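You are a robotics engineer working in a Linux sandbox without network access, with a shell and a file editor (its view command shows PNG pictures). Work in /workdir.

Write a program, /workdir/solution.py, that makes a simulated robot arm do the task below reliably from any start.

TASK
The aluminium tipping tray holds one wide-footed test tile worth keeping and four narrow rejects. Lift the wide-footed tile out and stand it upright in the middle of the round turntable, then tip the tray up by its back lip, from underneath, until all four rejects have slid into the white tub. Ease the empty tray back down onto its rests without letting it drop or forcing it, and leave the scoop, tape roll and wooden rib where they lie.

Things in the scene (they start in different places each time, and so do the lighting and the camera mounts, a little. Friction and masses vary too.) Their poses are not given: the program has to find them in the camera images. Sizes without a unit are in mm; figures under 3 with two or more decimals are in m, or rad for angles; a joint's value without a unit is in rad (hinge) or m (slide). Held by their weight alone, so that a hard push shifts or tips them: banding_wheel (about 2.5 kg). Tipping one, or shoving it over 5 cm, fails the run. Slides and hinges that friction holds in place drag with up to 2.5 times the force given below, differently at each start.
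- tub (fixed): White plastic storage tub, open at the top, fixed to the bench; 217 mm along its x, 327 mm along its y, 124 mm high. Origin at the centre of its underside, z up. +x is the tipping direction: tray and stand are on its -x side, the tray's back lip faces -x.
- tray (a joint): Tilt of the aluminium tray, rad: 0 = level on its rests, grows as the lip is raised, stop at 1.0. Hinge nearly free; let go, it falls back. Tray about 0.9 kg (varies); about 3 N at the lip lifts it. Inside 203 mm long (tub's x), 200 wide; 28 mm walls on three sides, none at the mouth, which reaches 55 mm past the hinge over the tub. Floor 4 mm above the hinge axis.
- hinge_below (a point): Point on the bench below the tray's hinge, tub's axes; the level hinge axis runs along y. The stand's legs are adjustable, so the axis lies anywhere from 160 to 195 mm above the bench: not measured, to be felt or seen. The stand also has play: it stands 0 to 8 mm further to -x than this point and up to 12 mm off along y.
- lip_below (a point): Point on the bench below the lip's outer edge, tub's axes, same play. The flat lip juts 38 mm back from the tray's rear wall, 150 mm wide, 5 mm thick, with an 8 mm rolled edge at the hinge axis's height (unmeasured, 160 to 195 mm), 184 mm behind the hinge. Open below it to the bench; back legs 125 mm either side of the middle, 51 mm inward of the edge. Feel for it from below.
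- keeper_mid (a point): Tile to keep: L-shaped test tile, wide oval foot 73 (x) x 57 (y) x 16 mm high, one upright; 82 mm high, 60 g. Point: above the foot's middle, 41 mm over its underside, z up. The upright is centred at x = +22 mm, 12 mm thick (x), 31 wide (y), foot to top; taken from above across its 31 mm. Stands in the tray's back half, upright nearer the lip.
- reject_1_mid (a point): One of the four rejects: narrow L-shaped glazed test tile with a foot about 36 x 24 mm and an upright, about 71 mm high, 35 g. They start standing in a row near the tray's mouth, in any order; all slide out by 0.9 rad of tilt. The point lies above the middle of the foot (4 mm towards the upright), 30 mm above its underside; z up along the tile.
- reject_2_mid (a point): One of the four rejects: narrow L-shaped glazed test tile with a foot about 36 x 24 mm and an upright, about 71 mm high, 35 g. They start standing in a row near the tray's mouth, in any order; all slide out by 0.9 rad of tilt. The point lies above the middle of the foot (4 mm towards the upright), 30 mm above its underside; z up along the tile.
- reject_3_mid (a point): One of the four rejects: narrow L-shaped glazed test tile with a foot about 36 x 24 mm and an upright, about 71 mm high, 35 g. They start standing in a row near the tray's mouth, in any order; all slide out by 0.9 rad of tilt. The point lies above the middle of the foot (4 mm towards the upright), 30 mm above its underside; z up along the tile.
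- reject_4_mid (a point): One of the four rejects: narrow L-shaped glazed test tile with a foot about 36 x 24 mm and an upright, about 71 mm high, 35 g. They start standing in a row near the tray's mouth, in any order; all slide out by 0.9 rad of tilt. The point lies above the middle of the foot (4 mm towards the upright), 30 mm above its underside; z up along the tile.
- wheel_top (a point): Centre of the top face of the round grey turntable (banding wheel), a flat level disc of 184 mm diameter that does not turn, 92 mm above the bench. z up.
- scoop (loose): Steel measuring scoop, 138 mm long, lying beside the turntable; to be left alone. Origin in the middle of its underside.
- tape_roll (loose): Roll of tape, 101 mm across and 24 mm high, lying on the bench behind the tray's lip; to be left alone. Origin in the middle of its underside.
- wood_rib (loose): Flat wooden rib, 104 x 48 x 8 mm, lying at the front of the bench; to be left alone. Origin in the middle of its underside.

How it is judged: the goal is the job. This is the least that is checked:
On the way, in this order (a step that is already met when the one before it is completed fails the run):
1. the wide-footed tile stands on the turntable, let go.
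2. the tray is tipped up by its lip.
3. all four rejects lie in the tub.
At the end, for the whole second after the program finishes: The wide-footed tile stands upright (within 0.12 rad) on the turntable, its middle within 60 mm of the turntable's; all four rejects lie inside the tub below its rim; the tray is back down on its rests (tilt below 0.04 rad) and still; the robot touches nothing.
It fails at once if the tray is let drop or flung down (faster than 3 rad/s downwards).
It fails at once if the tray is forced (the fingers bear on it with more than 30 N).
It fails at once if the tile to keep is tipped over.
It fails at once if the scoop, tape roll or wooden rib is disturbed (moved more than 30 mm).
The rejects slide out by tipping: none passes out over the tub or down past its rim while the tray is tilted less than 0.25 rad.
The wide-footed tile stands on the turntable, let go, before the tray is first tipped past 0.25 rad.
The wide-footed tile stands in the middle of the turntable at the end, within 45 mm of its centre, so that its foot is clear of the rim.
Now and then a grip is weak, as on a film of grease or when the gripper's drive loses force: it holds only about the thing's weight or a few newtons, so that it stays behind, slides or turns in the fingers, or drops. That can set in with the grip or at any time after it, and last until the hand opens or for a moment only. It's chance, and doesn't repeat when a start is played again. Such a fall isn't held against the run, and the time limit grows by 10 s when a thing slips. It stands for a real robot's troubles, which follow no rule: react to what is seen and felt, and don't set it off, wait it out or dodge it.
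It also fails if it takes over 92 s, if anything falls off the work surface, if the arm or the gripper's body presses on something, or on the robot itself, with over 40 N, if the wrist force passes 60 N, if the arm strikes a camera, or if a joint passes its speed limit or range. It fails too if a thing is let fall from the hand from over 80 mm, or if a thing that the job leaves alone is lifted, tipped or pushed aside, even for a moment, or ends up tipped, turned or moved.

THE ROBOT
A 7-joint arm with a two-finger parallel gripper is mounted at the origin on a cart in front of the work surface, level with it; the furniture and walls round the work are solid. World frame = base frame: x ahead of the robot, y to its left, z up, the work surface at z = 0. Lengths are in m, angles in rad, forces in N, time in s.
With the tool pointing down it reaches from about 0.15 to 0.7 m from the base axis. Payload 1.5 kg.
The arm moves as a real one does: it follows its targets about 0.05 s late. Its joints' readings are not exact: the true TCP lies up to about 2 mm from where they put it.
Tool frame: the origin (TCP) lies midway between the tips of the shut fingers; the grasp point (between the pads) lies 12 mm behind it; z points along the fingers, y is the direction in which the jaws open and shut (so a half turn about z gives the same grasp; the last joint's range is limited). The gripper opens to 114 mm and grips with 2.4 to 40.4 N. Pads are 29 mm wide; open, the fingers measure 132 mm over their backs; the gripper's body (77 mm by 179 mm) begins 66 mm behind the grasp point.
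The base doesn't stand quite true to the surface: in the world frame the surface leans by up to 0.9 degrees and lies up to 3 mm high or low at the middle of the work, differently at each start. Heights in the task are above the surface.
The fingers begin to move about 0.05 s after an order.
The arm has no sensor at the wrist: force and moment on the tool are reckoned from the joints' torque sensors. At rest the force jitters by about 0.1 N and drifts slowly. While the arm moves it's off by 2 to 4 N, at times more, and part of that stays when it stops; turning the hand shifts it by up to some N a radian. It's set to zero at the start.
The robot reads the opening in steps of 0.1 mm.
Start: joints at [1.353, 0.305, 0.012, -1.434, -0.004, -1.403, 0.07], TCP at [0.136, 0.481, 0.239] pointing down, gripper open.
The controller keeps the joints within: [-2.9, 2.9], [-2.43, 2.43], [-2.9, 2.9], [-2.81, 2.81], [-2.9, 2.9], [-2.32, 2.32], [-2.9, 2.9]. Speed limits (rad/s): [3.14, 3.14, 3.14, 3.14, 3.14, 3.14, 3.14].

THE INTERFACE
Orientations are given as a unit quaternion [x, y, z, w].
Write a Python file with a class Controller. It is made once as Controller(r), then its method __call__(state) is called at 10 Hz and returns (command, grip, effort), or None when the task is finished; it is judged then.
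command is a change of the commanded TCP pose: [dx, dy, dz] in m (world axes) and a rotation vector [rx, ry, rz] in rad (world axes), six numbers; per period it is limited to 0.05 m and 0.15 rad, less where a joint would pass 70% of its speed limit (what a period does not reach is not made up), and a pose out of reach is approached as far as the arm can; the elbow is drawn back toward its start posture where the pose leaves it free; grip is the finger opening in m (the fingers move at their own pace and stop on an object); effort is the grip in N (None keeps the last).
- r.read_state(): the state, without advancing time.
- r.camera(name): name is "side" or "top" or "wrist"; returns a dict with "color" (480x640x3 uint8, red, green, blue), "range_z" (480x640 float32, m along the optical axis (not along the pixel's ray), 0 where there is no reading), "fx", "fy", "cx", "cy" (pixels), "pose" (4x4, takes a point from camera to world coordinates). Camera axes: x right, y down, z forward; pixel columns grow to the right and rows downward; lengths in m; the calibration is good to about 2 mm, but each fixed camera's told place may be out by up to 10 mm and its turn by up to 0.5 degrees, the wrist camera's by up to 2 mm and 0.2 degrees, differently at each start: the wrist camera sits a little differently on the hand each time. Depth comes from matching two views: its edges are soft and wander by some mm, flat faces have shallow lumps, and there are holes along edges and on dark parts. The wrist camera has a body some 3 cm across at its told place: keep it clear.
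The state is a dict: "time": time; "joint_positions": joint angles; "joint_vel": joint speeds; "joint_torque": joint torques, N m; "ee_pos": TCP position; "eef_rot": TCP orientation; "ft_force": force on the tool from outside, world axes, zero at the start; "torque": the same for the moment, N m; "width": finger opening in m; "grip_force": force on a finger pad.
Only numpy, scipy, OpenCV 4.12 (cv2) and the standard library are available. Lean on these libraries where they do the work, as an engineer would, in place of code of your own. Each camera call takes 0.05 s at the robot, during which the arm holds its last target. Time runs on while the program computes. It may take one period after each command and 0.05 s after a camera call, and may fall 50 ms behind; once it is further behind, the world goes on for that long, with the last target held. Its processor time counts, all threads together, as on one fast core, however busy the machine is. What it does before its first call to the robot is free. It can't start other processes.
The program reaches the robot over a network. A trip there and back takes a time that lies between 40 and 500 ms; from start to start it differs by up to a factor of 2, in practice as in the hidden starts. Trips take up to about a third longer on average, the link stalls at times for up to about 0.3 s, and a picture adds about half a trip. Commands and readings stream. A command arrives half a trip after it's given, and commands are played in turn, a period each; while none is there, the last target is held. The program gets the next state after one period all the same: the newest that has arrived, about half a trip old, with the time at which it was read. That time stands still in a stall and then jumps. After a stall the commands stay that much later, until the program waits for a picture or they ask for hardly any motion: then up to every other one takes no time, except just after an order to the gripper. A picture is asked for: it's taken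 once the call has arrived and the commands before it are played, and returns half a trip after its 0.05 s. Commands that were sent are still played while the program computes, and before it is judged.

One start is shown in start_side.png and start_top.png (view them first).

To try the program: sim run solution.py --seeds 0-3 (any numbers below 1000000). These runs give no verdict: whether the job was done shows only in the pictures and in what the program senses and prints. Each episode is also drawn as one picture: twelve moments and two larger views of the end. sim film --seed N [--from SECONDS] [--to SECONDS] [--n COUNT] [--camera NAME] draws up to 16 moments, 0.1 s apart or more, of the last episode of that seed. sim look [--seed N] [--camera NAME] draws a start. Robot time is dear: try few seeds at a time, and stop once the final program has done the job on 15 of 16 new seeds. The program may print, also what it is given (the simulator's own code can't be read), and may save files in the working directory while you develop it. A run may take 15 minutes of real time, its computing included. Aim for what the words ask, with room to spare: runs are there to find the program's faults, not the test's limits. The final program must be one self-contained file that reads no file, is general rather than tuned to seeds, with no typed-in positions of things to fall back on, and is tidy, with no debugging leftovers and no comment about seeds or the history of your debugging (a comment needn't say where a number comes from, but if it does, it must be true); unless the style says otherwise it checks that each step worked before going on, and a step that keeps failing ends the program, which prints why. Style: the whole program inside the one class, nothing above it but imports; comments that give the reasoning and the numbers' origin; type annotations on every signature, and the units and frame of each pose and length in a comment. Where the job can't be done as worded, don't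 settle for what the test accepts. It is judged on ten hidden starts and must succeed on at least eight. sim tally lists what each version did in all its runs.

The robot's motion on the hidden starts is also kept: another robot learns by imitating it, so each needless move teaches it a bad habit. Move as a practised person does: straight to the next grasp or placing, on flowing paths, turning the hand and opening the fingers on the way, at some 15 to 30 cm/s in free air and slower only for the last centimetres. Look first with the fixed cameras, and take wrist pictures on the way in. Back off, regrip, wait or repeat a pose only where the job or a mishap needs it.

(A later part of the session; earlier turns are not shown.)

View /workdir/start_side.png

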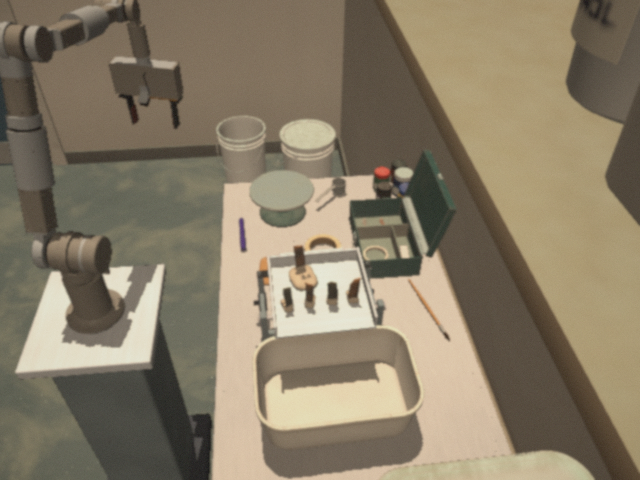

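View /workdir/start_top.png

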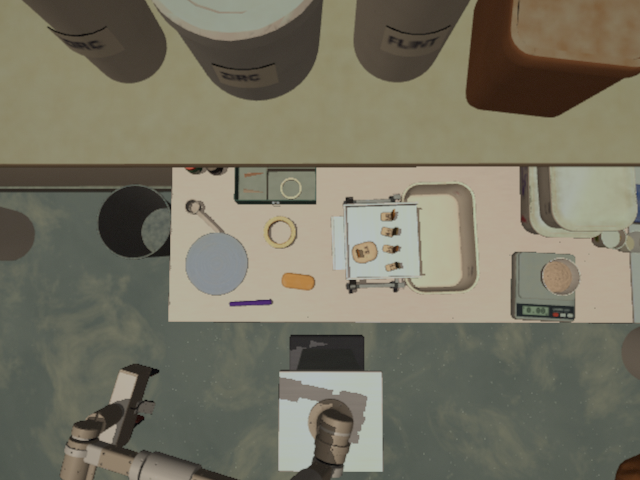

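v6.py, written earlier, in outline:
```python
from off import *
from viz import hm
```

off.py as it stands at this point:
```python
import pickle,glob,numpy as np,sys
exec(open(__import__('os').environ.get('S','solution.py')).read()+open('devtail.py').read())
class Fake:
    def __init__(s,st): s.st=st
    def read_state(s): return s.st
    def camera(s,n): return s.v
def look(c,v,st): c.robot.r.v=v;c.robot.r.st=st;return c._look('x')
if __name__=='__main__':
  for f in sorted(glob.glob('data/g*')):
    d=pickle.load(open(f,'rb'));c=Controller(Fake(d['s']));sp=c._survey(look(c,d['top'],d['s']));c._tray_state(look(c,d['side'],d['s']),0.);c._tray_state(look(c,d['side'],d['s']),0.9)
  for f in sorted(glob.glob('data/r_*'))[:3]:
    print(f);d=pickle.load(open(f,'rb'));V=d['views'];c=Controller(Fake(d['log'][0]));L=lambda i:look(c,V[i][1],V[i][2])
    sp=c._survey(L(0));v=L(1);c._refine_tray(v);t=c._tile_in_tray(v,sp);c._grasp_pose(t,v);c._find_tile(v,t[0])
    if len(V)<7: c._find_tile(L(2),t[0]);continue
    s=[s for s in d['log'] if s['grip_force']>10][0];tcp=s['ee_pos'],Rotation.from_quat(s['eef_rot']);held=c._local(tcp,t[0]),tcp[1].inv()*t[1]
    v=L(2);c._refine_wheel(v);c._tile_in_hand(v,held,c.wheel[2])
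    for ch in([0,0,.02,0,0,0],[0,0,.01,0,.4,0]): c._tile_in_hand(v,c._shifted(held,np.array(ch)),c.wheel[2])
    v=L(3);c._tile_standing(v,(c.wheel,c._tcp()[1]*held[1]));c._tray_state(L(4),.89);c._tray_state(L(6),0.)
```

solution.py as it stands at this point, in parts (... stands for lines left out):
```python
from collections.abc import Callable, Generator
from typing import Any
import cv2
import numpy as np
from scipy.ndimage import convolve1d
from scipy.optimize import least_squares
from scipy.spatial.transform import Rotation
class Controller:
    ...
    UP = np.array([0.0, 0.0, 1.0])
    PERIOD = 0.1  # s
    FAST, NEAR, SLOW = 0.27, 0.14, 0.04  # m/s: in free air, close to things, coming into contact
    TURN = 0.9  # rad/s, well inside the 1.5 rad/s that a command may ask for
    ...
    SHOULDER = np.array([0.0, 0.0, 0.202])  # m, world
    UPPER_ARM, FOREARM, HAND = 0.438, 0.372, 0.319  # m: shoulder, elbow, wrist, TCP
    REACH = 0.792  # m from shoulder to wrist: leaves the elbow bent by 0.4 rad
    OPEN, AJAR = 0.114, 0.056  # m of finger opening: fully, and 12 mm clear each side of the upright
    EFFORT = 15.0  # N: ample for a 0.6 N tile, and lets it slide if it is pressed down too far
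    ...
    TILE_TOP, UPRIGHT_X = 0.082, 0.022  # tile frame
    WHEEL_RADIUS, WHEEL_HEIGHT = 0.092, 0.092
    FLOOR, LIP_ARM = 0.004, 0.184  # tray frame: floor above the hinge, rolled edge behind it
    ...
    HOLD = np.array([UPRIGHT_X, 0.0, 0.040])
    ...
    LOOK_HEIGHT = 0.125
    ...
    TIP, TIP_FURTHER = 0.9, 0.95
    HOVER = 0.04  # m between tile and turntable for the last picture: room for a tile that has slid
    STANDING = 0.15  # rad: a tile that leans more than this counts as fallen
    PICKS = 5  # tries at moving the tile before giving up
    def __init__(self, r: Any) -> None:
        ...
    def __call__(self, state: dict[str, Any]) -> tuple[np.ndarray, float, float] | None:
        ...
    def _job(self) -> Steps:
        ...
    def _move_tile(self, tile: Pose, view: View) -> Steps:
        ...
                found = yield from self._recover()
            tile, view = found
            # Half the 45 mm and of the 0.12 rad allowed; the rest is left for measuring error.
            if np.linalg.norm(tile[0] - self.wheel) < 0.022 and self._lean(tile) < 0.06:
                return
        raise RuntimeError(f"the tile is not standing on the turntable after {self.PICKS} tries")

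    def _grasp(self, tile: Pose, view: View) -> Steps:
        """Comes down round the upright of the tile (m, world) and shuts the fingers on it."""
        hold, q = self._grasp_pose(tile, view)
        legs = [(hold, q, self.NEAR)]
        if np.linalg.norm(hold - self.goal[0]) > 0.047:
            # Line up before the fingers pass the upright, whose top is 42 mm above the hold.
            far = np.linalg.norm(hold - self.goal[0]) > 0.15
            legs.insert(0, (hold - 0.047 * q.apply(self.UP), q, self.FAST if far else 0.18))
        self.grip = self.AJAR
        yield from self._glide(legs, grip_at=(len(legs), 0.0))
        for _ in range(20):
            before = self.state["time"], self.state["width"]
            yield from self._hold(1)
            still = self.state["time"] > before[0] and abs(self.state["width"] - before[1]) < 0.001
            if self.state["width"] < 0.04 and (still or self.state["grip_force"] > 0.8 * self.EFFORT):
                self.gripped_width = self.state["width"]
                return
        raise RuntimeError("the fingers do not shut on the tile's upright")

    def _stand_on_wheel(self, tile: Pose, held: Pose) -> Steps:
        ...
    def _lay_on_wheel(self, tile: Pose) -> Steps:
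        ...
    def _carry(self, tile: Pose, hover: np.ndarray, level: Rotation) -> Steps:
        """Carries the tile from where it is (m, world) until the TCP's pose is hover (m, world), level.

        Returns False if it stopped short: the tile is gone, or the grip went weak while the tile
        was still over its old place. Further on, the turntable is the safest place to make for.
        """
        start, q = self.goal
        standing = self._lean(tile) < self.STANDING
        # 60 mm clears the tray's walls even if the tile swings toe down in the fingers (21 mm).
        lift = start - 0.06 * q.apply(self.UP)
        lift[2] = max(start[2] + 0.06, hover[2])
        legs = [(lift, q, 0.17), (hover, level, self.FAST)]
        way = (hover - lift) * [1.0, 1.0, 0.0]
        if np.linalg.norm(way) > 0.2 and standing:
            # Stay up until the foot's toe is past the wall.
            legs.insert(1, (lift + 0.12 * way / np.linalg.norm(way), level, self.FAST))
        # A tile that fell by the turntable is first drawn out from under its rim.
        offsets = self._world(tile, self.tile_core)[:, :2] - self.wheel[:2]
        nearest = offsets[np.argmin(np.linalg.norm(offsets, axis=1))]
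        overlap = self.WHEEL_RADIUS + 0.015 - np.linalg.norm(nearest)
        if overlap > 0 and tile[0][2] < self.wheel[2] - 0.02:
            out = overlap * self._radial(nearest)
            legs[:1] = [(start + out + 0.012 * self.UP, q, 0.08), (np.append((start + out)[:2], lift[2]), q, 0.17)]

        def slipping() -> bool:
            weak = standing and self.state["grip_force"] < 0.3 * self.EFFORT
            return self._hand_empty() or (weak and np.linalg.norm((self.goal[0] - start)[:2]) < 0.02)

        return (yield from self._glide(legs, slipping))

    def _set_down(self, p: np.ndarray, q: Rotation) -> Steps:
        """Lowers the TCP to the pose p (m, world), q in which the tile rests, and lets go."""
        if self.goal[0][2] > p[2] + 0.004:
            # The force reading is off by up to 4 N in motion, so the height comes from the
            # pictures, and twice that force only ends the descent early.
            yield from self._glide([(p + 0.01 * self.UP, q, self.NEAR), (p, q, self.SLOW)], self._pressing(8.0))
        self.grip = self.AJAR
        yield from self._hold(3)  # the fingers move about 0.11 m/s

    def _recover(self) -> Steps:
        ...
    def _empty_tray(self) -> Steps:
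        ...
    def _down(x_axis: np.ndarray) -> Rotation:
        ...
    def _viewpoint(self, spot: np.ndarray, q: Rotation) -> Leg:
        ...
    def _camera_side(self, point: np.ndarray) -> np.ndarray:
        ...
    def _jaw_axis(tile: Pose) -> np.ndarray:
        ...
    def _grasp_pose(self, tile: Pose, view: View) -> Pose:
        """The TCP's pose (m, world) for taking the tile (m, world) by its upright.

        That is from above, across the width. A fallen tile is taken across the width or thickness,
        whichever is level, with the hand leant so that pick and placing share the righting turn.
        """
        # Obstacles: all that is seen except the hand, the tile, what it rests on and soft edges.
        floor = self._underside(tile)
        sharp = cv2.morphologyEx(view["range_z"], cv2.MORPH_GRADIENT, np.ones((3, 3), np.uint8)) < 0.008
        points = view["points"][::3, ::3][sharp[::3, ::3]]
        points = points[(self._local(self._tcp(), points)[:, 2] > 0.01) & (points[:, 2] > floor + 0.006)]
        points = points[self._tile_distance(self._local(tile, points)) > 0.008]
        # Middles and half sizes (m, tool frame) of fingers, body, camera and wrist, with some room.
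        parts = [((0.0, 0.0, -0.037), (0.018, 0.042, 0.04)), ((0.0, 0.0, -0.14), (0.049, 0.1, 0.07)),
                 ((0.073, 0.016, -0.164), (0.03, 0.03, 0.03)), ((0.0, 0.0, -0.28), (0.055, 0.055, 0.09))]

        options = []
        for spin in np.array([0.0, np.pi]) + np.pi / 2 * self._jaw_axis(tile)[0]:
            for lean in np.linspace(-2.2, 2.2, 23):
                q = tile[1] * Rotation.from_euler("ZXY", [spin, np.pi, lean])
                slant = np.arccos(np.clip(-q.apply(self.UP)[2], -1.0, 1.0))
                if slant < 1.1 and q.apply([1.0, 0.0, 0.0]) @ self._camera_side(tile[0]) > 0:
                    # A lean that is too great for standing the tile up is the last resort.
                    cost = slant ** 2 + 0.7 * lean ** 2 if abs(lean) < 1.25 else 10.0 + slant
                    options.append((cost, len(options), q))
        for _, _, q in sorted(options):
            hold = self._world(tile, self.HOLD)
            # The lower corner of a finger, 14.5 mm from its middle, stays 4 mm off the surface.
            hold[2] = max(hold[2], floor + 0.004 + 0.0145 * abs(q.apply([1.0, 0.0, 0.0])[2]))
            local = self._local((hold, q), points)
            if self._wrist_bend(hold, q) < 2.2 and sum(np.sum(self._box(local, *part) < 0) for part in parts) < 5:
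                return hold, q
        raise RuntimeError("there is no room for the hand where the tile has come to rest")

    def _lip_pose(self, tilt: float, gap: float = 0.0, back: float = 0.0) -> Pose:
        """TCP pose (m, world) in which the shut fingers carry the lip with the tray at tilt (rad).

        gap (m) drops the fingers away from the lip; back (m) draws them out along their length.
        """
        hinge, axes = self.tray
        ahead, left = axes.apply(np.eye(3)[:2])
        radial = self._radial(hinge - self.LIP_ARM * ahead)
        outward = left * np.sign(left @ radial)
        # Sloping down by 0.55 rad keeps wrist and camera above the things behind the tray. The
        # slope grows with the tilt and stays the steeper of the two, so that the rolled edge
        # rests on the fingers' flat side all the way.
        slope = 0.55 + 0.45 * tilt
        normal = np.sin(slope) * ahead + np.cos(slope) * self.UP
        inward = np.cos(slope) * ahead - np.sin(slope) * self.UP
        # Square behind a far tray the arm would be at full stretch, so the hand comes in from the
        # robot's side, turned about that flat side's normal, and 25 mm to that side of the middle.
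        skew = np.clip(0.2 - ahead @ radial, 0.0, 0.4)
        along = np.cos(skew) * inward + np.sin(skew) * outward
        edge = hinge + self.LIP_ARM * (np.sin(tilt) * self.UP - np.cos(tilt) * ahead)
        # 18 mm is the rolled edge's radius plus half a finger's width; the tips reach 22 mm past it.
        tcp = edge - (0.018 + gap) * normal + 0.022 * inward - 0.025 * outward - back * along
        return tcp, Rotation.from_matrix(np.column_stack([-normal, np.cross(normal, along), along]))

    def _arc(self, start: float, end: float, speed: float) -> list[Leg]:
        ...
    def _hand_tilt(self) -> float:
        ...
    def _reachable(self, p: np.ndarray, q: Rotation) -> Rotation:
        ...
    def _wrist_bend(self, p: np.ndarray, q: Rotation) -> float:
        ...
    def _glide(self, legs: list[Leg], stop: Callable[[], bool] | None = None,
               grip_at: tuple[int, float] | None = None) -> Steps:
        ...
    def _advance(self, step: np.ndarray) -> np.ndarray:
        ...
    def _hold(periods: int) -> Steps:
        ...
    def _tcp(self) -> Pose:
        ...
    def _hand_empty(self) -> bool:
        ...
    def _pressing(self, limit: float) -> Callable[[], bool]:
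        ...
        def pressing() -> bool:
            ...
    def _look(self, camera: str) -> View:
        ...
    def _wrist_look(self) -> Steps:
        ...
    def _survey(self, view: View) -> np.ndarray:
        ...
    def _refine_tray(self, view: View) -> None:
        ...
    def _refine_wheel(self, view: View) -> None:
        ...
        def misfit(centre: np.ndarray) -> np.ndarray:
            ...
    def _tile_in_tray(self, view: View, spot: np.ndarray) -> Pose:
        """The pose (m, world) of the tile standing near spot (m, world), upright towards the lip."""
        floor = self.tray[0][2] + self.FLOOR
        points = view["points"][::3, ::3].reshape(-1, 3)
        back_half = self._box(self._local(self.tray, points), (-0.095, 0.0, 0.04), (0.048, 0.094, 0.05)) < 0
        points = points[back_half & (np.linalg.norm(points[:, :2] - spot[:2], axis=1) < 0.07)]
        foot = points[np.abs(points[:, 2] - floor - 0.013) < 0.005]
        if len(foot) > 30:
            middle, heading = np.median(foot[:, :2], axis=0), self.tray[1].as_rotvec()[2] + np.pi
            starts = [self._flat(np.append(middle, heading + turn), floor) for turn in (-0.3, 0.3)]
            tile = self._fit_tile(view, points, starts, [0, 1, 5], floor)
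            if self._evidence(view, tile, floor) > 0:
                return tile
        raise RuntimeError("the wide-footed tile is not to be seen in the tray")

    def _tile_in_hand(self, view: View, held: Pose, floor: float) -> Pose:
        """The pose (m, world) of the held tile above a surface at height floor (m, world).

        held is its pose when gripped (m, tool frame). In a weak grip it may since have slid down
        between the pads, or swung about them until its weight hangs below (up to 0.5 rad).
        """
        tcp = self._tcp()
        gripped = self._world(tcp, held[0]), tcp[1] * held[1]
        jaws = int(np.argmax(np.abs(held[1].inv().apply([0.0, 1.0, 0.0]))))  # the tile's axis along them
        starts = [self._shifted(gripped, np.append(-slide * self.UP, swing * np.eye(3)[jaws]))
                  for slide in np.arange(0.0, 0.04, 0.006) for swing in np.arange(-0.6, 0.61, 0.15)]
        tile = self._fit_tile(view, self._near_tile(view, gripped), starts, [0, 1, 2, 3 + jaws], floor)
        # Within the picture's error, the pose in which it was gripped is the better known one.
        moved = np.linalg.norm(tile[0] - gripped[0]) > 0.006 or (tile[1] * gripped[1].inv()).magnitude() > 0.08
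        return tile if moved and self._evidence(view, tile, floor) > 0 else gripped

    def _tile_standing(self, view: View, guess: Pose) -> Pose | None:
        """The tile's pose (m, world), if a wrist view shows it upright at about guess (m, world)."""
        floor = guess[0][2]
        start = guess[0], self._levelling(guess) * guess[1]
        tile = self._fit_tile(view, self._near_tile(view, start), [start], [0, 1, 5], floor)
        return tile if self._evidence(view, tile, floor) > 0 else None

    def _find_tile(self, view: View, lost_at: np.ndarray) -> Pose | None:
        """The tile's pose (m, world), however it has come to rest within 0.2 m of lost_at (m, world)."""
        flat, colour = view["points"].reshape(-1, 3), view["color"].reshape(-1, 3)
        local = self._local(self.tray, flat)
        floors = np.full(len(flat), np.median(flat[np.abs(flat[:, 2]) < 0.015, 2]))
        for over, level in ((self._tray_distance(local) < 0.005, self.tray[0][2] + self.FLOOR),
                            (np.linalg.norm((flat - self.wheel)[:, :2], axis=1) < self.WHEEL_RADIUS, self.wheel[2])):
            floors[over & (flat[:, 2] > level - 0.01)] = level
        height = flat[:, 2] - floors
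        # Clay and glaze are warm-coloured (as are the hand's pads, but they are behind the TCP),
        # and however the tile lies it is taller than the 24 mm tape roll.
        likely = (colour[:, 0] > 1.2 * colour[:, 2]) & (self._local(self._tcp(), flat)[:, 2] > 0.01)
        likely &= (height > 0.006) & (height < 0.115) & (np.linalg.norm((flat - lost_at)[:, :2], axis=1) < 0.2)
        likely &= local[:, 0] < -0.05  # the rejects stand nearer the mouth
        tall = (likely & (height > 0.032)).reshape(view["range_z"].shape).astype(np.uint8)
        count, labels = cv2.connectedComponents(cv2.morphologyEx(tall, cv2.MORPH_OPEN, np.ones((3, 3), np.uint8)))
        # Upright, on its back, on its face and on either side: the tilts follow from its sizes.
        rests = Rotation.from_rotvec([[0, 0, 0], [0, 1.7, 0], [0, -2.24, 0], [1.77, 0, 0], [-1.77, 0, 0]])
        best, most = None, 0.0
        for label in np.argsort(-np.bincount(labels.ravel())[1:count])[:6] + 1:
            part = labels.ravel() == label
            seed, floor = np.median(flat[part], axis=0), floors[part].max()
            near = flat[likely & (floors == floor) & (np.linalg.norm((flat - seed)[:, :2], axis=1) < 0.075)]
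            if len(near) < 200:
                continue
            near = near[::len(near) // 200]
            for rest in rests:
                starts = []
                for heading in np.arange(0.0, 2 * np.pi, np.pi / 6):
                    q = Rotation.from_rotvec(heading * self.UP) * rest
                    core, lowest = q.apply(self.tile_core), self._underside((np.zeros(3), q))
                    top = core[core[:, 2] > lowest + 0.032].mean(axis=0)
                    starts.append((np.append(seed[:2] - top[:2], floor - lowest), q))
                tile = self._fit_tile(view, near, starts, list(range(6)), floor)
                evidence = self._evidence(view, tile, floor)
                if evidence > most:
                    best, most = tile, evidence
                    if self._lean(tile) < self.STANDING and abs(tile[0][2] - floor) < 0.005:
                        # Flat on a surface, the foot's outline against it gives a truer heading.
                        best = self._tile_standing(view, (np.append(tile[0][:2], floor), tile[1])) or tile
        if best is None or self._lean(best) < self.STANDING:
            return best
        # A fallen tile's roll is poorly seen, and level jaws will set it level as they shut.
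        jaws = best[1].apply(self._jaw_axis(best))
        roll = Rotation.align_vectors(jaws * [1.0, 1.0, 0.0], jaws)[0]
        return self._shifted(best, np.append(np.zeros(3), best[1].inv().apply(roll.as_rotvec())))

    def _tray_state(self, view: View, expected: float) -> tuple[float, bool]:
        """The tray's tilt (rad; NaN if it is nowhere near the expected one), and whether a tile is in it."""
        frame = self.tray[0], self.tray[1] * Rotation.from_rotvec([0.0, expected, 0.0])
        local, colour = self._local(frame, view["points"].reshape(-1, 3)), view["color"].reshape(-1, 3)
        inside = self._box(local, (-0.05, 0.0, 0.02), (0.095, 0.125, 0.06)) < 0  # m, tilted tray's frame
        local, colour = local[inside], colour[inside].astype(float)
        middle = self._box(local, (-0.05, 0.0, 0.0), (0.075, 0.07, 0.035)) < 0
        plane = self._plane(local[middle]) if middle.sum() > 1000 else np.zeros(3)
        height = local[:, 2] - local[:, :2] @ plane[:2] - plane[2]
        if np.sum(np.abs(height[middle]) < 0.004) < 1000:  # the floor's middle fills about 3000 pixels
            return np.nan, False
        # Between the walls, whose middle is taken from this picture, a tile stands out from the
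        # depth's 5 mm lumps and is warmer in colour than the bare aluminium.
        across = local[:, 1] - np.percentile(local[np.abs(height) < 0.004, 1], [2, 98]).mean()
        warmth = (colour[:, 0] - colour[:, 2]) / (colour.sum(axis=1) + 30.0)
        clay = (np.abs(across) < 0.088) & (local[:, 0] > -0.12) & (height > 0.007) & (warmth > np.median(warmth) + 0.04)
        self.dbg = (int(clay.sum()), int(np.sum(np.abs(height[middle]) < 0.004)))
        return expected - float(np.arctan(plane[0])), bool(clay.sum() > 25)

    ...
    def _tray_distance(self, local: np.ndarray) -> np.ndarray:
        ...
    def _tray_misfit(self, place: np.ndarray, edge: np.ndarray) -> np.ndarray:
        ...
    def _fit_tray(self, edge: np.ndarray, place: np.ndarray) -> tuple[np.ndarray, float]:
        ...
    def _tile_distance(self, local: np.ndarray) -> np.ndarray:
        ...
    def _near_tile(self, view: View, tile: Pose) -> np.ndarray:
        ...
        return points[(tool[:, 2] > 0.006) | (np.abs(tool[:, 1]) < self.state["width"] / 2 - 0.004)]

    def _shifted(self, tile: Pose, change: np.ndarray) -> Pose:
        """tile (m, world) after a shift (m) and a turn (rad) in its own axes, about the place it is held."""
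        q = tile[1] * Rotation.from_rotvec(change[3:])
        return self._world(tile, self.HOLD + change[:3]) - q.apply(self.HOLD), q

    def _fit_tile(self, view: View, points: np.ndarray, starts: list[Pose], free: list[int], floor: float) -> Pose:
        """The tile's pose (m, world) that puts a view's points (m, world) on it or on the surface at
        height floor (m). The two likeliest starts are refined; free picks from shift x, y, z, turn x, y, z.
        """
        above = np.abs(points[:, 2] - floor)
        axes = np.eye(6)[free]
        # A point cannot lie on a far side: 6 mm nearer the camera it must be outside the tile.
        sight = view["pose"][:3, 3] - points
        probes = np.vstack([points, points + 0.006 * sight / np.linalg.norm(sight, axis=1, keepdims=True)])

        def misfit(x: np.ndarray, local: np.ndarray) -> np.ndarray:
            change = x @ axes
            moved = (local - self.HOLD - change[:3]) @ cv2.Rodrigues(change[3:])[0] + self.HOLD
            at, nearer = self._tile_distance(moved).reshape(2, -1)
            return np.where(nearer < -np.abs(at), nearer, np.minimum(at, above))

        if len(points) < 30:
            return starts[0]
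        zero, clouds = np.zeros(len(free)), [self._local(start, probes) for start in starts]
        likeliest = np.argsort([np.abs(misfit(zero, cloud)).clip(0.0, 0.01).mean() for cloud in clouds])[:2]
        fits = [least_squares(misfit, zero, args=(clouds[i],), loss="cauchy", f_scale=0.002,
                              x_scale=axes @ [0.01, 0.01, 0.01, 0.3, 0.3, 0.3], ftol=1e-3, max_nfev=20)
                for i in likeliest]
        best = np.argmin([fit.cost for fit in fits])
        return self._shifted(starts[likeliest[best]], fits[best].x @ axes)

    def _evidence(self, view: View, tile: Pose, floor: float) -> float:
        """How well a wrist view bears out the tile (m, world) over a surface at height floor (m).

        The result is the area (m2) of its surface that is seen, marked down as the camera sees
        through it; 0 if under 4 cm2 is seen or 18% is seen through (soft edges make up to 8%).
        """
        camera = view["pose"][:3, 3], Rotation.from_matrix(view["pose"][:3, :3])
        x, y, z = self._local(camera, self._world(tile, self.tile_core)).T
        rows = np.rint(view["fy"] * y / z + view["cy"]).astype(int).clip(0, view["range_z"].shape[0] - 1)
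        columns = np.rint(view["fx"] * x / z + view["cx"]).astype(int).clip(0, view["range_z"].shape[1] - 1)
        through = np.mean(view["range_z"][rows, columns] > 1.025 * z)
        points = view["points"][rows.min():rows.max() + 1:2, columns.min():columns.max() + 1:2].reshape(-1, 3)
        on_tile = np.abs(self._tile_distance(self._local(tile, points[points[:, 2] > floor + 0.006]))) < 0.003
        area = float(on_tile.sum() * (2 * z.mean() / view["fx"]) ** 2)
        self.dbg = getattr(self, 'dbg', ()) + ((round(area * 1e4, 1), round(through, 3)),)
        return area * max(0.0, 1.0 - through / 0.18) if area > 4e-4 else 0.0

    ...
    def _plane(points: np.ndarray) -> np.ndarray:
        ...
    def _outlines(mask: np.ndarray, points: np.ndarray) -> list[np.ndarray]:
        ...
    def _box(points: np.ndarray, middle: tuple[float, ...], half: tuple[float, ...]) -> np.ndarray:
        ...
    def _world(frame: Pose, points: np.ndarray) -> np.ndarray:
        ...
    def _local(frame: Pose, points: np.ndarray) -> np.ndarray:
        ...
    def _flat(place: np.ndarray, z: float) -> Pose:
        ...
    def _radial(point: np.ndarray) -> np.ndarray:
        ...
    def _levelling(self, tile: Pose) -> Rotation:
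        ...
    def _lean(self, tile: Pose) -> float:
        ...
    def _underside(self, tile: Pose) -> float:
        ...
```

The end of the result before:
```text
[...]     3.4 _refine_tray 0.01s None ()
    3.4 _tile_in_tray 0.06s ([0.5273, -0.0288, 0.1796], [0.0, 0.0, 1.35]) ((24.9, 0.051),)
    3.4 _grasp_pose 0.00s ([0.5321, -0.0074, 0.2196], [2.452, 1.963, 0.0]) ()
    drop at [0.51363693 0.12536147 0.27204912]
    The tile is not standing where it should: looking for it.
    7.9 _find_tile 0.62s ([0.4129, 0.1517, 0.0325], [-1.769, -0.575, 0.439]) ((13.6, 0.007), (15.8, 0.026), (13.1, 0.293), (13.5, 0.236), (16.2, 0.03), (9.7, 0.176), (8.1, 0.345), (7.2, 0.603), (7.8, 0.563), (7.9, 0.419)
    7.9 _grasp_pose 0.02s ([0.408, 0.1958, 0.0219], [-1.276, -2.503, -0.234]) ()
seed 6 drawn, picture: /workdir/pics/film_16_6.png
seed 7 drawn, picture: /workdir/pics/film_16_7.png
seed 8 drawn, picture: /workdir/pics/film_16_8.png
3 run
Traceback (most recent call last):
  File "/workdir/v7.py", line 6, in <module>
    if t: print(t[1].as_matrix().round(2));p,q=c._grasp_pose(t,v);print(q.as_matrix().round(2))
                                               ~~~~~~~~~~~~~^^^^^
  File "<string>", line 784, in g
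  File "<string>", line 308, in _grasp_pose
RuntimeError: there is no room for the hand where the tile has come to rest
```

```bash
cd /workdir; cat > v8.py <<'E'
from v6 import *
im=[]
for k in sys.argv[1:]:
    d,c,L=load(k)
    for n,i,a,t in d['calls']:
        if n=='_find_tile':
            v=L(i);I=v['color'][...,::-1].copy();J=I.copy()
            if t is not None:
                x,y,z=((c._world(t,c.tile_core)-v['pose'][:3,3])@v['pose'][:3,:3]).T
                for a_,b in zip(v['fx']*x/z+v['cx'],v['fy']*y/z+v['cy']): J[int(np.clip(b,0,479)),int(np.clip(a_,0,639))]=(255,0,0)
            im.append(np.hstack([I,J,hm(np.nan_to_num(v['points'][...,2]),0,.1)])[:400])
cv2.imwrite('pics/s.png',np.vstack(im))
E
python3 v8.py 613.435 612.839; sim film --seed 8 --from 5.5 --to 10.2 --n 12 --camera wrist
```

View /workdir/pics/s.png

View /workdir/pics/film_16_8.png

```text
picture: /workdir/pics/part_0_8.png
```

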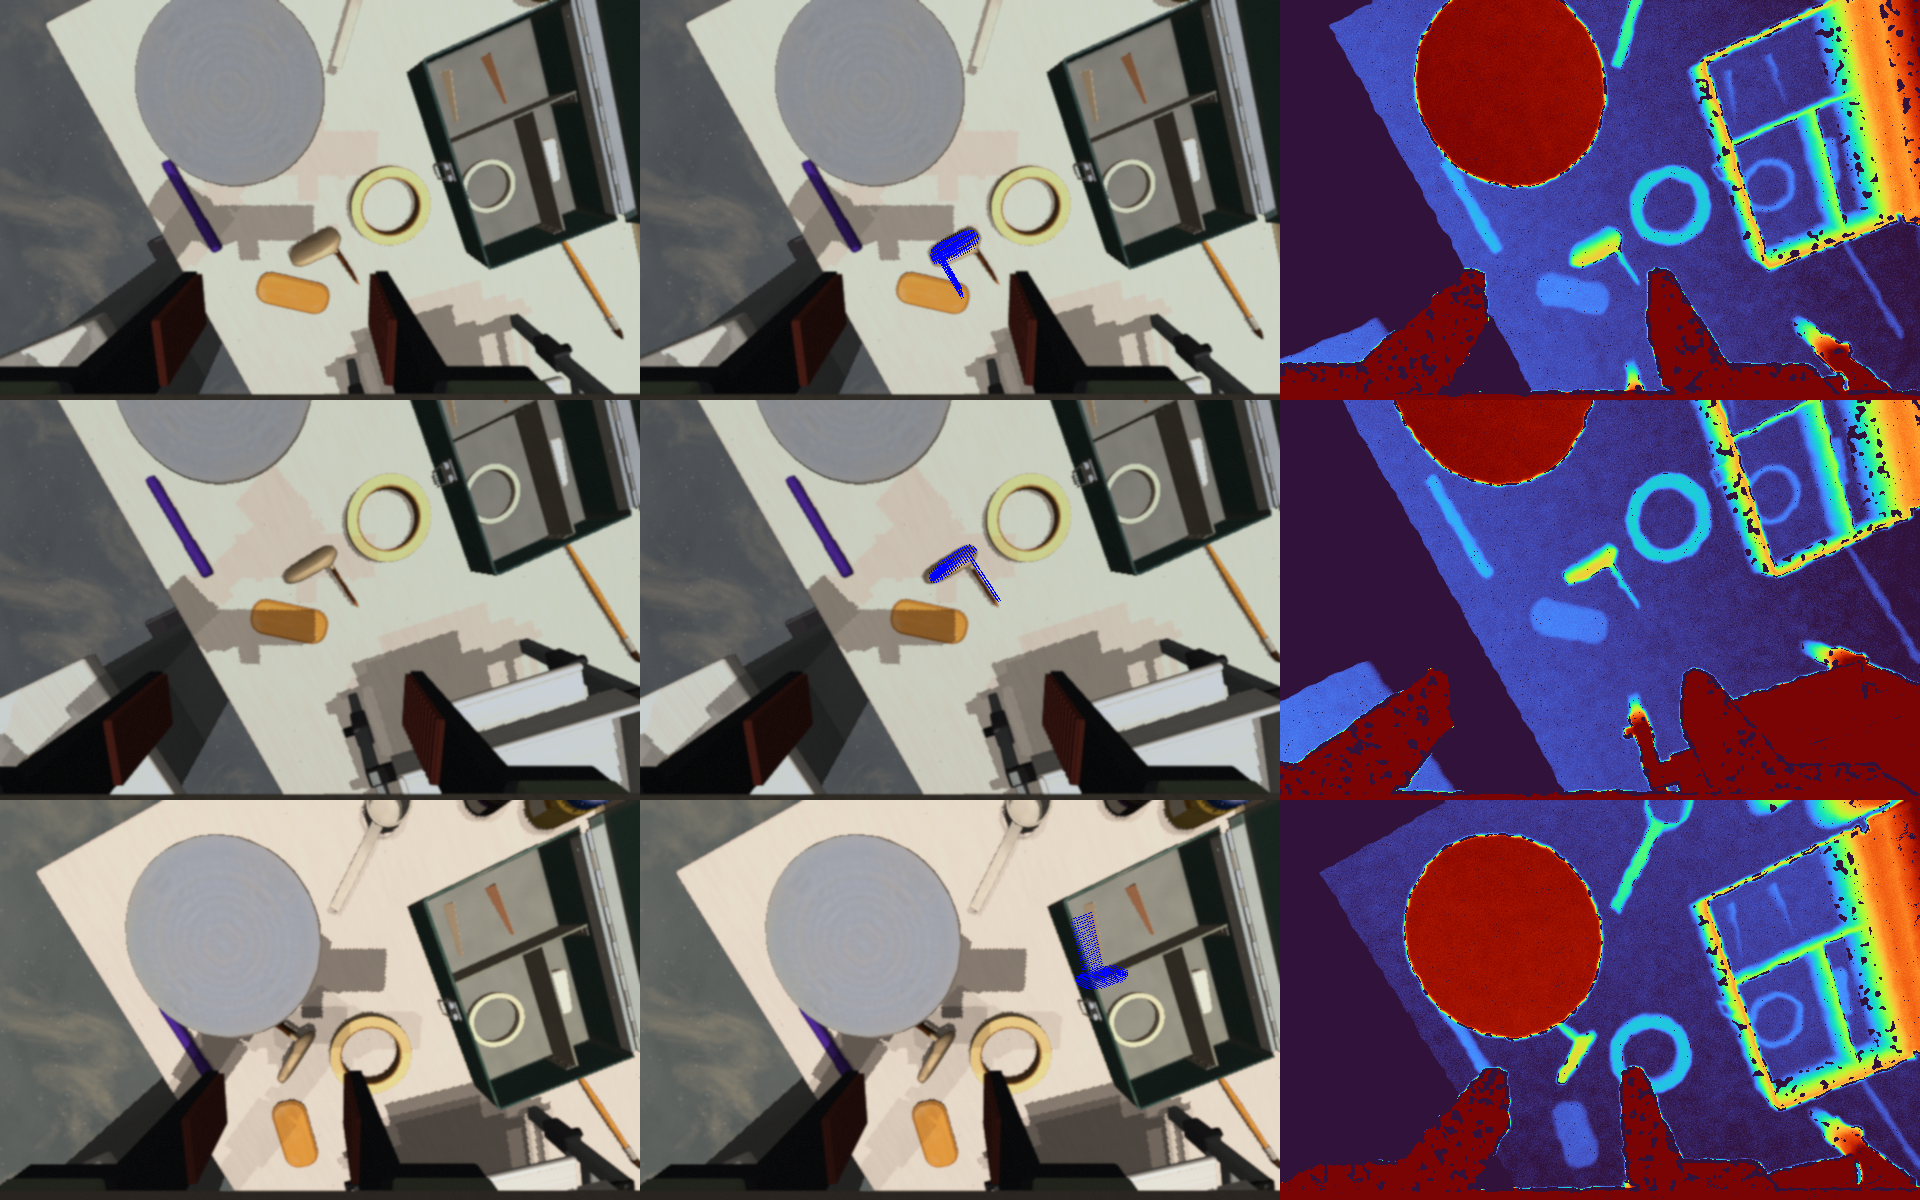

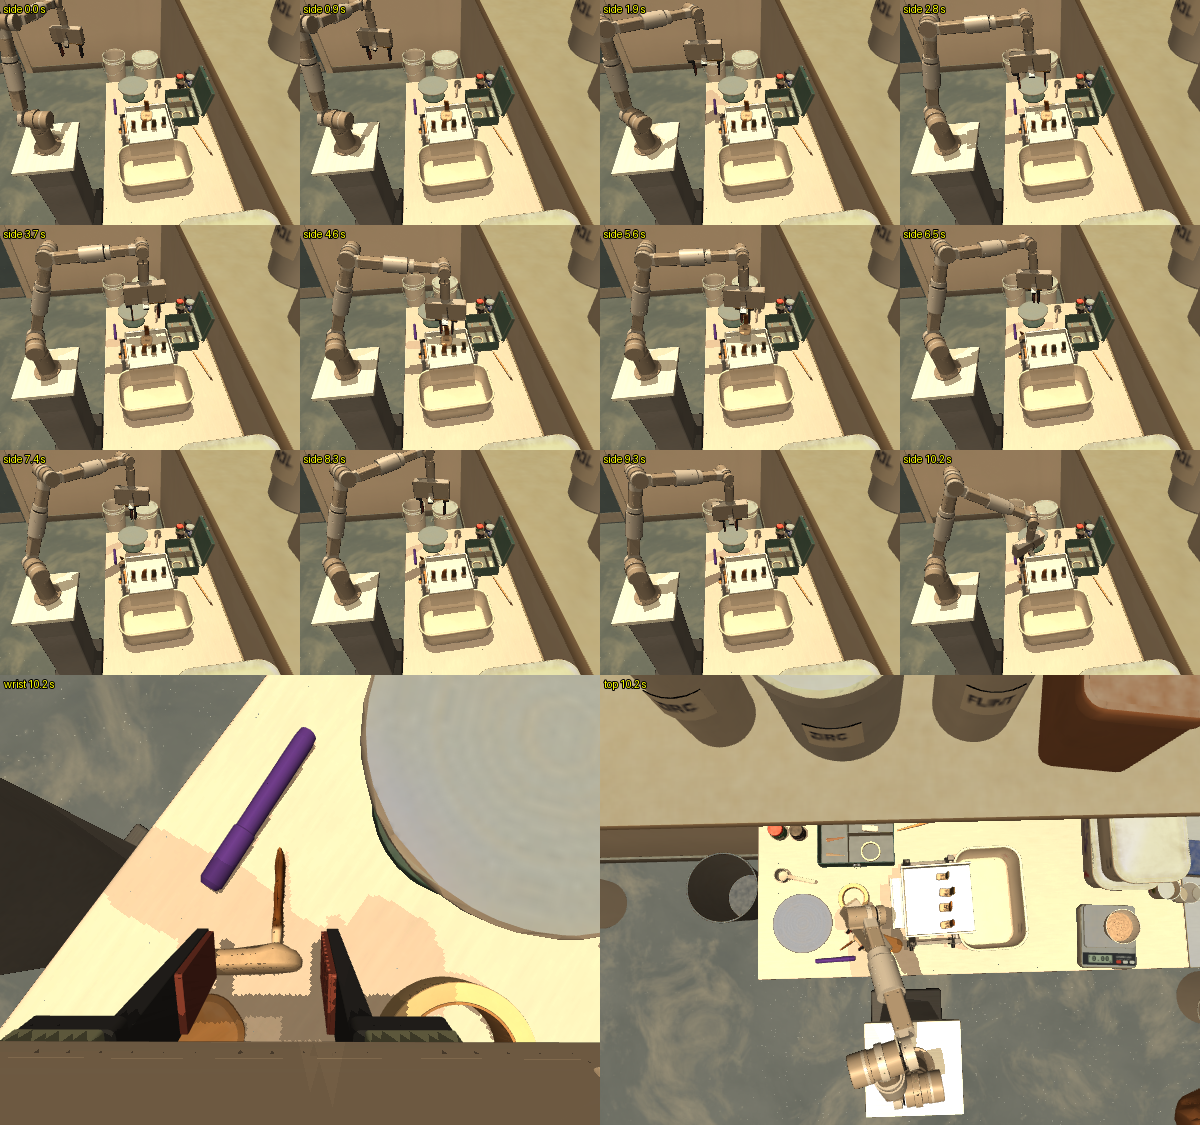

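```bash
cd /workdir; python3 - <<'E'
exec(open('ed.py').read())
between("    def _find_tile(","    def _tray_state(",'''    def _find_tile(self, view: View, lost_at: np.ndarray) -> Pose | None:
        """The tile's pose (m, world), however it has come to rest within 0.2 m of lost_at (m, world)."""
        flat, colour = view["points"].reshape(-1, 3), view["color"].reshape(-1, 3)
        local = self._local(self.tray, flat)
        floors = flat @ np.append(self.bench[:2], 0.0)  # height (m) of the surface under each point
        around = np.linalg.norm((flat - lost_at)[:, :2], axis=1) < 0.2
        floors = np.full(len(flat), np.median(flat[around & (np.abs(flat[:, 2]) < 0.015), 2]))
        for over, level in ((self._tray_distance(local) < 0.005, self.tray[0][2] + self.FLOOR),
                            (np.linalg.norm((flat - self.wheel)[:, :2], axis=1) < self.WHEEL_RADIUS, self.wheel[2])):
            floors[over & (flat[:, 2] > level - 0.01)] = level
        height = flat[:, 2] - floors
        # Clay and glaze are warm-coloured. That leaves the rib (8 mm high), the hand's pads (behind
        # the TCP), the rejects (nearer the mouth) and the tape roll (24 mm, so never a seed).
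        likely = around & (colour[:, 0] > 1.2 * colour[:, 2]) & (height > 0.01) & (height < 0.115)
        likely &= (self._local(self._tcp(), flat)[:, 2] > 0.01) & (local[:, 0] < -0.05)
        tall = (likely & (height > 0.032)).reshape(view["range_z"].shape).astype(np.uint8)
        seeds = cv2.connectedComponents(cv2.morphologyEx(tall, cv2.MORPH_OPEN, np.ones((3, 3), np.uint8)))[1].ravel()
        patches = cv2.connectedComponents(cv2.dilate(likely.reshape(tall.shape).astype(np.uint8), None))[1].ravel()

        best, most = None, 0.45  # the least overlap of outlines that is believed
        for label in np.argsort(-np.bincount(seeds)[1:])[:4] + 1:
            part = seeds == label
            seed, floor = np.median(flat[part], axis=0), floors[part].max()
            patch = likely & (patches == patches[part][0]) & (np.linalg.norm((flat - seed)[:, :2], axis=1) < 0.08)
            for tile in self._resting_fits(view, flat[patch], seed, floor) if patch.sum() > 200 else ():
                drawn = np.zeros(tall.shape, np.uint8)
                drawn[self._pixels(view, tile)[:2]] = 1
                drawn = cv2.dilate(drawn, None, iterations=2).ravel() > 0
                overlap = np.sum(drawn & patch) / np.sum(drawn | patch)
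                self.dbg = getattr(self, 'dbg', ()) + (round(overlap, 2),)
                if overlap > most and self._evidence(view, tile, floor) > 0:
                    best, most = (tile, floor), overlap
        if best is None:
            return None
        tile, floor = best
        if self._lean(tile) < self.STANDING and abs(tile[0][2] - floor) < 0.005:
            # Flat on a surface, the foot's outline against it gives a truer heading.
            return self._tile_standing(view, (np.append(tile[0][:2], floor), tile[1])) or tile
        return tile

    def _resting_fits(self, view: View, points: np.ndarray, seed: np.ndarray, floor: float) -> list[Pose]:
        """For each way the tile can rest on a surface at height floor (m), the pose (m, world) that
        best fits points (m, world), starting with its tall part at seed (m, world)."""
        fits = []
        # Upright, on its back, on its face and on either side: the tilts follow from its sizes.
        for rest in Rotation.from_rotvec([[0, 0, 0], [0, 1.7, 0], [0, -2.24, 0], [1.77, 0, 0], [-1.77, 0, 0]]):
            starts = []
            for heading in np.arange(0.0, 2 * np.pi, np.pi / 8):
                q = Rotation.from_rotvec(heading * self.UP) * rest
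                core, lowest = q.apply(self.tile_core), self._underside((np.zeros(3), q))
                top = core[core[:, 2] > lowest + 0.032].mean(axis=0)
                starts.append((np.append(seed[:2] - top[:2], floor - lowest), q))
            # Lying, it can only slide and turn on the surface; upright, it may stand on something.
            free = np.kron(np.eye(2), rest.as_matrix())[[0, 1, 5]] if rest.magnitude() else np.eye(6)
            fits.append(self._fit_tile(view, points[::max(1, len(points) // 250)], starts, free, floor))
        return fits

''')
rep("        floors = flat @ np.append(self.bench[:2], 0.0)  # height (m) of the surface under each point\n","")
rep("        floors = np.full(len(flat), np.median(flat[around & (np.abs(flat[:, 2]) < 0.015), 2]))\n",
"        # Height (m) of the surface under each point: bench, tray or turntable.\n        floors = np.full(len(flat), np.median(flat[around & (np.abs(flat[:, 2]) < 0.015), 2]))\n")
s=s.replace("[0, 1, 5], floor)","np.eye(6)[[0, 1, 5]], floor)").replace("[0, 1, 2, 3 + jaws], floor)","np.eye(6)[[0, 1, 2, 3 + jaws]], floor)")
rep("free: list[int]","free: np.ndarray")
rep("free picks from shift x, y, z, turn x, y, z.","the rows of free are the\n        directions it may move in, as shift and turn in the tile's axes.")
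rep("        axes = np.eye(6)[free]\n","")
rep("change = x @ axes","change = x @ free")
rep("x_scale=axes @ [0.01, 0.01, 0.01, 0.3, 0.3, 0.3]","x_scale=free ** 2 @ [0.01, 0.01, 0.01, 0.3, 0.3, 0.3]")
rep("fits[best].x @ axes","fits[best].x @ free")
between("        camera = view[\"pose\"]","        through =",'''        rows, columns, z = self._pixels(view, tile)
''')
rep("    def _evidence(",'''    def _pixels(self, view: View, tile: Pose) -> tuple[np.ndarray, np.ndarray, np.ndarray]:
        """Rows, columns and depths (m) in a view of the core points of the tile (m, world)."""
        camera = view["pose"][:3, 3], Rotation.from_matrix(view["pose"][:3, :3])
        x, y, z = self._local(camera, self._world(tile, self.tile_core)).T
        rows = np.rint(view["fy"] * y / z + view["cy"]).astype(int).clip(0, view["range_z"].shape[0] - 1)
        columns = np.rint(view["fx"] * x / z + view["cx"]).astype(int).clip(0, view["range_z"].shape[1] - 1)
        return rows, columns, z

    def _evidence(''')
between("    def _grasp(self","        self.grip = self.AJAR\n        yield from self._glide(legs, grip_at=(len",'''    def _grasp(self, tile: Pose, view: View) -> Steps:
        """Comes down round the upright of the tile (m, world) and shuts the fingers on it."""
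        hold, q = self._grasp_pose(tile, view)
        drop = self.goal[0][2] - hold[2]
        legs = [(hold, q, self.NEAR)]
        if np.linalg.norm(hold - self.goal[0]) > 0.047:
            # Line up before the fingers pass the upright, whose top is 42 mm above the hold.
            legs.insert(0, (hold + 0.047 * self.UP, q, 0.18))
        if drop > 0.14:
            # The tile has fallen among other things: turn the hand above them, then go straight down.
            legs.insert(0, (hold + (drop - 0.05) * self.UP, q, self.FAST))
''')
between("        # 60 mm clears","        legs = [(lift",'''        # 60 mm clears the tray's walls even if the tile swings toe down in the fingers (21 mm).
        lift = np.append(start[:2], max(start[2] + 0.06, hover[2]))
''')
between("        # Obstacles: all","    def _lip_pose(",'''        floor, points = self._underside(tile), self._obstacles(tile, view)
        options = []
        for spin in np.array([0.0, np.pi]) + np.pi / 2 * self._jaw_axis(tile)[0]:
            for lean in np.linspace(-2.2, 2.2, 45):
                q = tile[1] * Rotation.from_euler("ZXY", [spin, np.pi, lean])
                slant = np.arccos(np.clip(-q.apply(self.UP)[2], -1.0, 1.0))
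                over_foot = abs(lean) > max(0.7, self._lean(tile) + 0.1)
                if slant < 1.1 and not over_foot and q.apply([1.0, 0.0, 0.0]) @ self._camera_side(tile[0]) > 0:
                    # A lean that is too great for standing the tile up is the last resort.
                    cost = slant ** 2 + 0.7 * lean ** 2 if abs(lean) < 1.25 else 10.0 + slant
                    options.append((cost, len(options), q))
        # Middles and half sizes (m, tool frame) of fingers, body, camera and wrist, with some room.
        parts = [((0.0, 0.0, -0.037), (0.018, 0.042, 0.04)), ((0.0, 0.0, -0.142), (0.047, 0.098, 0.068)),
                 ((0.073, 0.016, -0.164), (0.03, 0.03, 0.03)), ((0.0, 0.0, -0.28), (0.055, 0.055, 0.09))]
        for _, _, q in sorted(options):
            hold = self._world(tile, self.HOLD)
            # The lower corner of a finger, 14.5 mm from its middle, stays 4 mm off the surface.
            hold[2] = max(hold[2], floor + 0.004 + 0.0145 * abs(q.apply([1.0, 0.0, 0.0])[2]))
            swept = np.vstack([self._local((hold + rise * self.UP, q), points) for rise in (0.0, 0.05, 0.1)])
            if self._wrist_bend(hold, q) < 2.2 and sum(np.sum(self._box(swept, *part) < 0) for part in parts) < 3:
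                return hold, q
        raise RuntimeError("there is no room for the hand where the tile has come to rest")

    def _obstacles(self, tile: Pose, view: View) -> np.ndarray:
        """Points (m, world) that the hand must keep clear of when it takes the tile (m, world)."""
        # All that is seen except soft edges, the hand, the tile and what it rests on.
        sharp = cv2.morphologyEx(view["range_z"], cv2.MORPH_GRADIENT, np.ones((3, 3), np.uint8)) < 0.008
        seen = view["points"][::3, ::3][sharp[::3, ::3]]
        seen = seen[(self._local(self._tcp(), seen)[:, 2] > 0.01) & (seen[:, 2] > self._underside(tile) + 0.006)]
        seen = seen[self._tile_distance(self._local(tile, seen)) > 0.012]
        if tile[0][2] > self.tray[0][2] - 0.02:
            return seen
        # The hand may hide the tray, so its lip, and its rear with the legs, are added (tray frame).
        lip = np.mgrid[-0.19:-0.15:0.01, -0.08:0.081:0.01, 0.0:0.001].reshape(3, -1).T
        rear = np.mgrid[-0.15:0.0:0.03, -0.14:0.141:0.01, -0.15:0.031:0.03].reshape(3, -1).T
        return np.vstack([seen, self._world(self.tray, np.vstack([lip, rear]))])

''')
save()
E
cat > v9.py <<'E'
from v6 import *
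im=[]
for k in sys.argv[1:]:
    d,c,L=load(k)
    for n,i,a,t in list(d['calls']):
        if n=='_find_tile':
            v=L(i);J=v['color'][...,::-1].copy();t=c._find_tile(v,a[0] if a else c._tcp()[0])
            if t is not None:
                J[c._pixels(v,t)[:2]]=(255,0,0)
                try: p,q=c._grasp_pose(t,v);print('   z',q.apply([0,0,1]).round(2),'lean',np.arccos(-q.apply([0,0,1])@t[1].apply([0,0,1])))
                except RuntimeError as e: print(e)
            im.append(J[:400])
while len(im)%3: im.append(im[0]*0)
cv2.imwrite('pics/s.png',np.vstack([np.hstack(im[i:i+3]) for i in range(0,len(im),3)]))
E
python3 v9.py 613.435 612.839 335.698 335.228 | cut -c1-300;  python3 off.py | grep -E "find_tile|grasp"| cut -c1-350
```

View /workdir/pics/s.png

```text
8.6 _find_tile 0.82s ([0.4822, 0.1483, 0.0364], [1.769, 0.073, 0.06]) (0.5, (16.7, 0.499), 0.47, (13.3, 0.032), 0.42, 0.76, (22.3, 0.102), 0.6)
8.6 _grasp_pose 0.05s ([0.5073, 0.111, 0.0285], [2.112, 2.295, -0.032]) ()
   z [ 0.   -0.03 -1.  ] lean 1.8000000000000003
13.4 _find_tile 0.76s ([0.4809, 0.1475, 0.0365], [1.769, 0.081, 0.066]) (0.42, 0.34, 0.31, 0.68, (17.3, 0.153), 0.53)
13.4 _grasp_pose 0.05s ([0.5064, 0.1104, 0.0286], [2.103, 2.304, -0.032]) ()
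   z [ 0.   -0.03 -1.  ] lean 1.8000000000000005
8.8 _find_tile 1.14s ([0.4793, 0.184, 0.034], [-1.713, -0.516, 0.423]) (0.42, 0.37, 0.26, 0.41, 0.61, (12.8, 0.008), 0.08, 0.09, 0.05, 0.1, 0.07, 0.07, 0.08, 0.05, 0.08, 0.06, 0.1, 0.09, 0.05, 0.08, 0.07)
there is no room for the hand where the tile has come to rest
8.5 _find_tile 0.76s ([0.515, 0.2012, 0.0369], [1.42, -1.251, -1.024]) (0.46, (14.4, 0.406), 0.33, 0.33, 0.66, (17.7, 0.077), 0.4)
8.5 _grasp_pose 0.02s ([0.4788, 0.1745, 0.029], [-2.863, -0.18, -1.16]) ()
   z [ 0.69  0.09 -0.72] lean 0.9999999999999997
9.2 _find_tile 0.90s None (0.3, 0.35, 0.26, 0.28, 0.28, 0.31, 0.2, 0.21, 0.2, 0.19)
4.0 _grasp_pose 0.06s ([0.6758, -0.1129, 0.2288], [2.795, 1.434, 0.0]) ()
4.0 _find_tile 0.75s ([0.6629, -0.1307, 0.1888], [-0.0, 0.0, 0.898]) ()
8.0 _find_tile 0.74s ([0.6623, -0.1319, 0.1888], [0.0, 0.0, 1.042]) ()
3.3 _grasp_pose 0.03s ([0.4778, -0.0156, 0.233], [2.095, 2.341, 0.0]) ()
3.3 _find_tile 0.95s ([0.4803, -0.0374, 0.193], [-0.0, -0.0, 1.69]) ()
3.7 _grasp_pose 0.03s ([0.6164, -0.0966, 0.2077], [2.712, 1.585, 0.0]) ()
3.7 _find_tile 0.76s ([0.6056, -0.1156, 0.1677], [0.0, -0.0, 1.047]) ()
```

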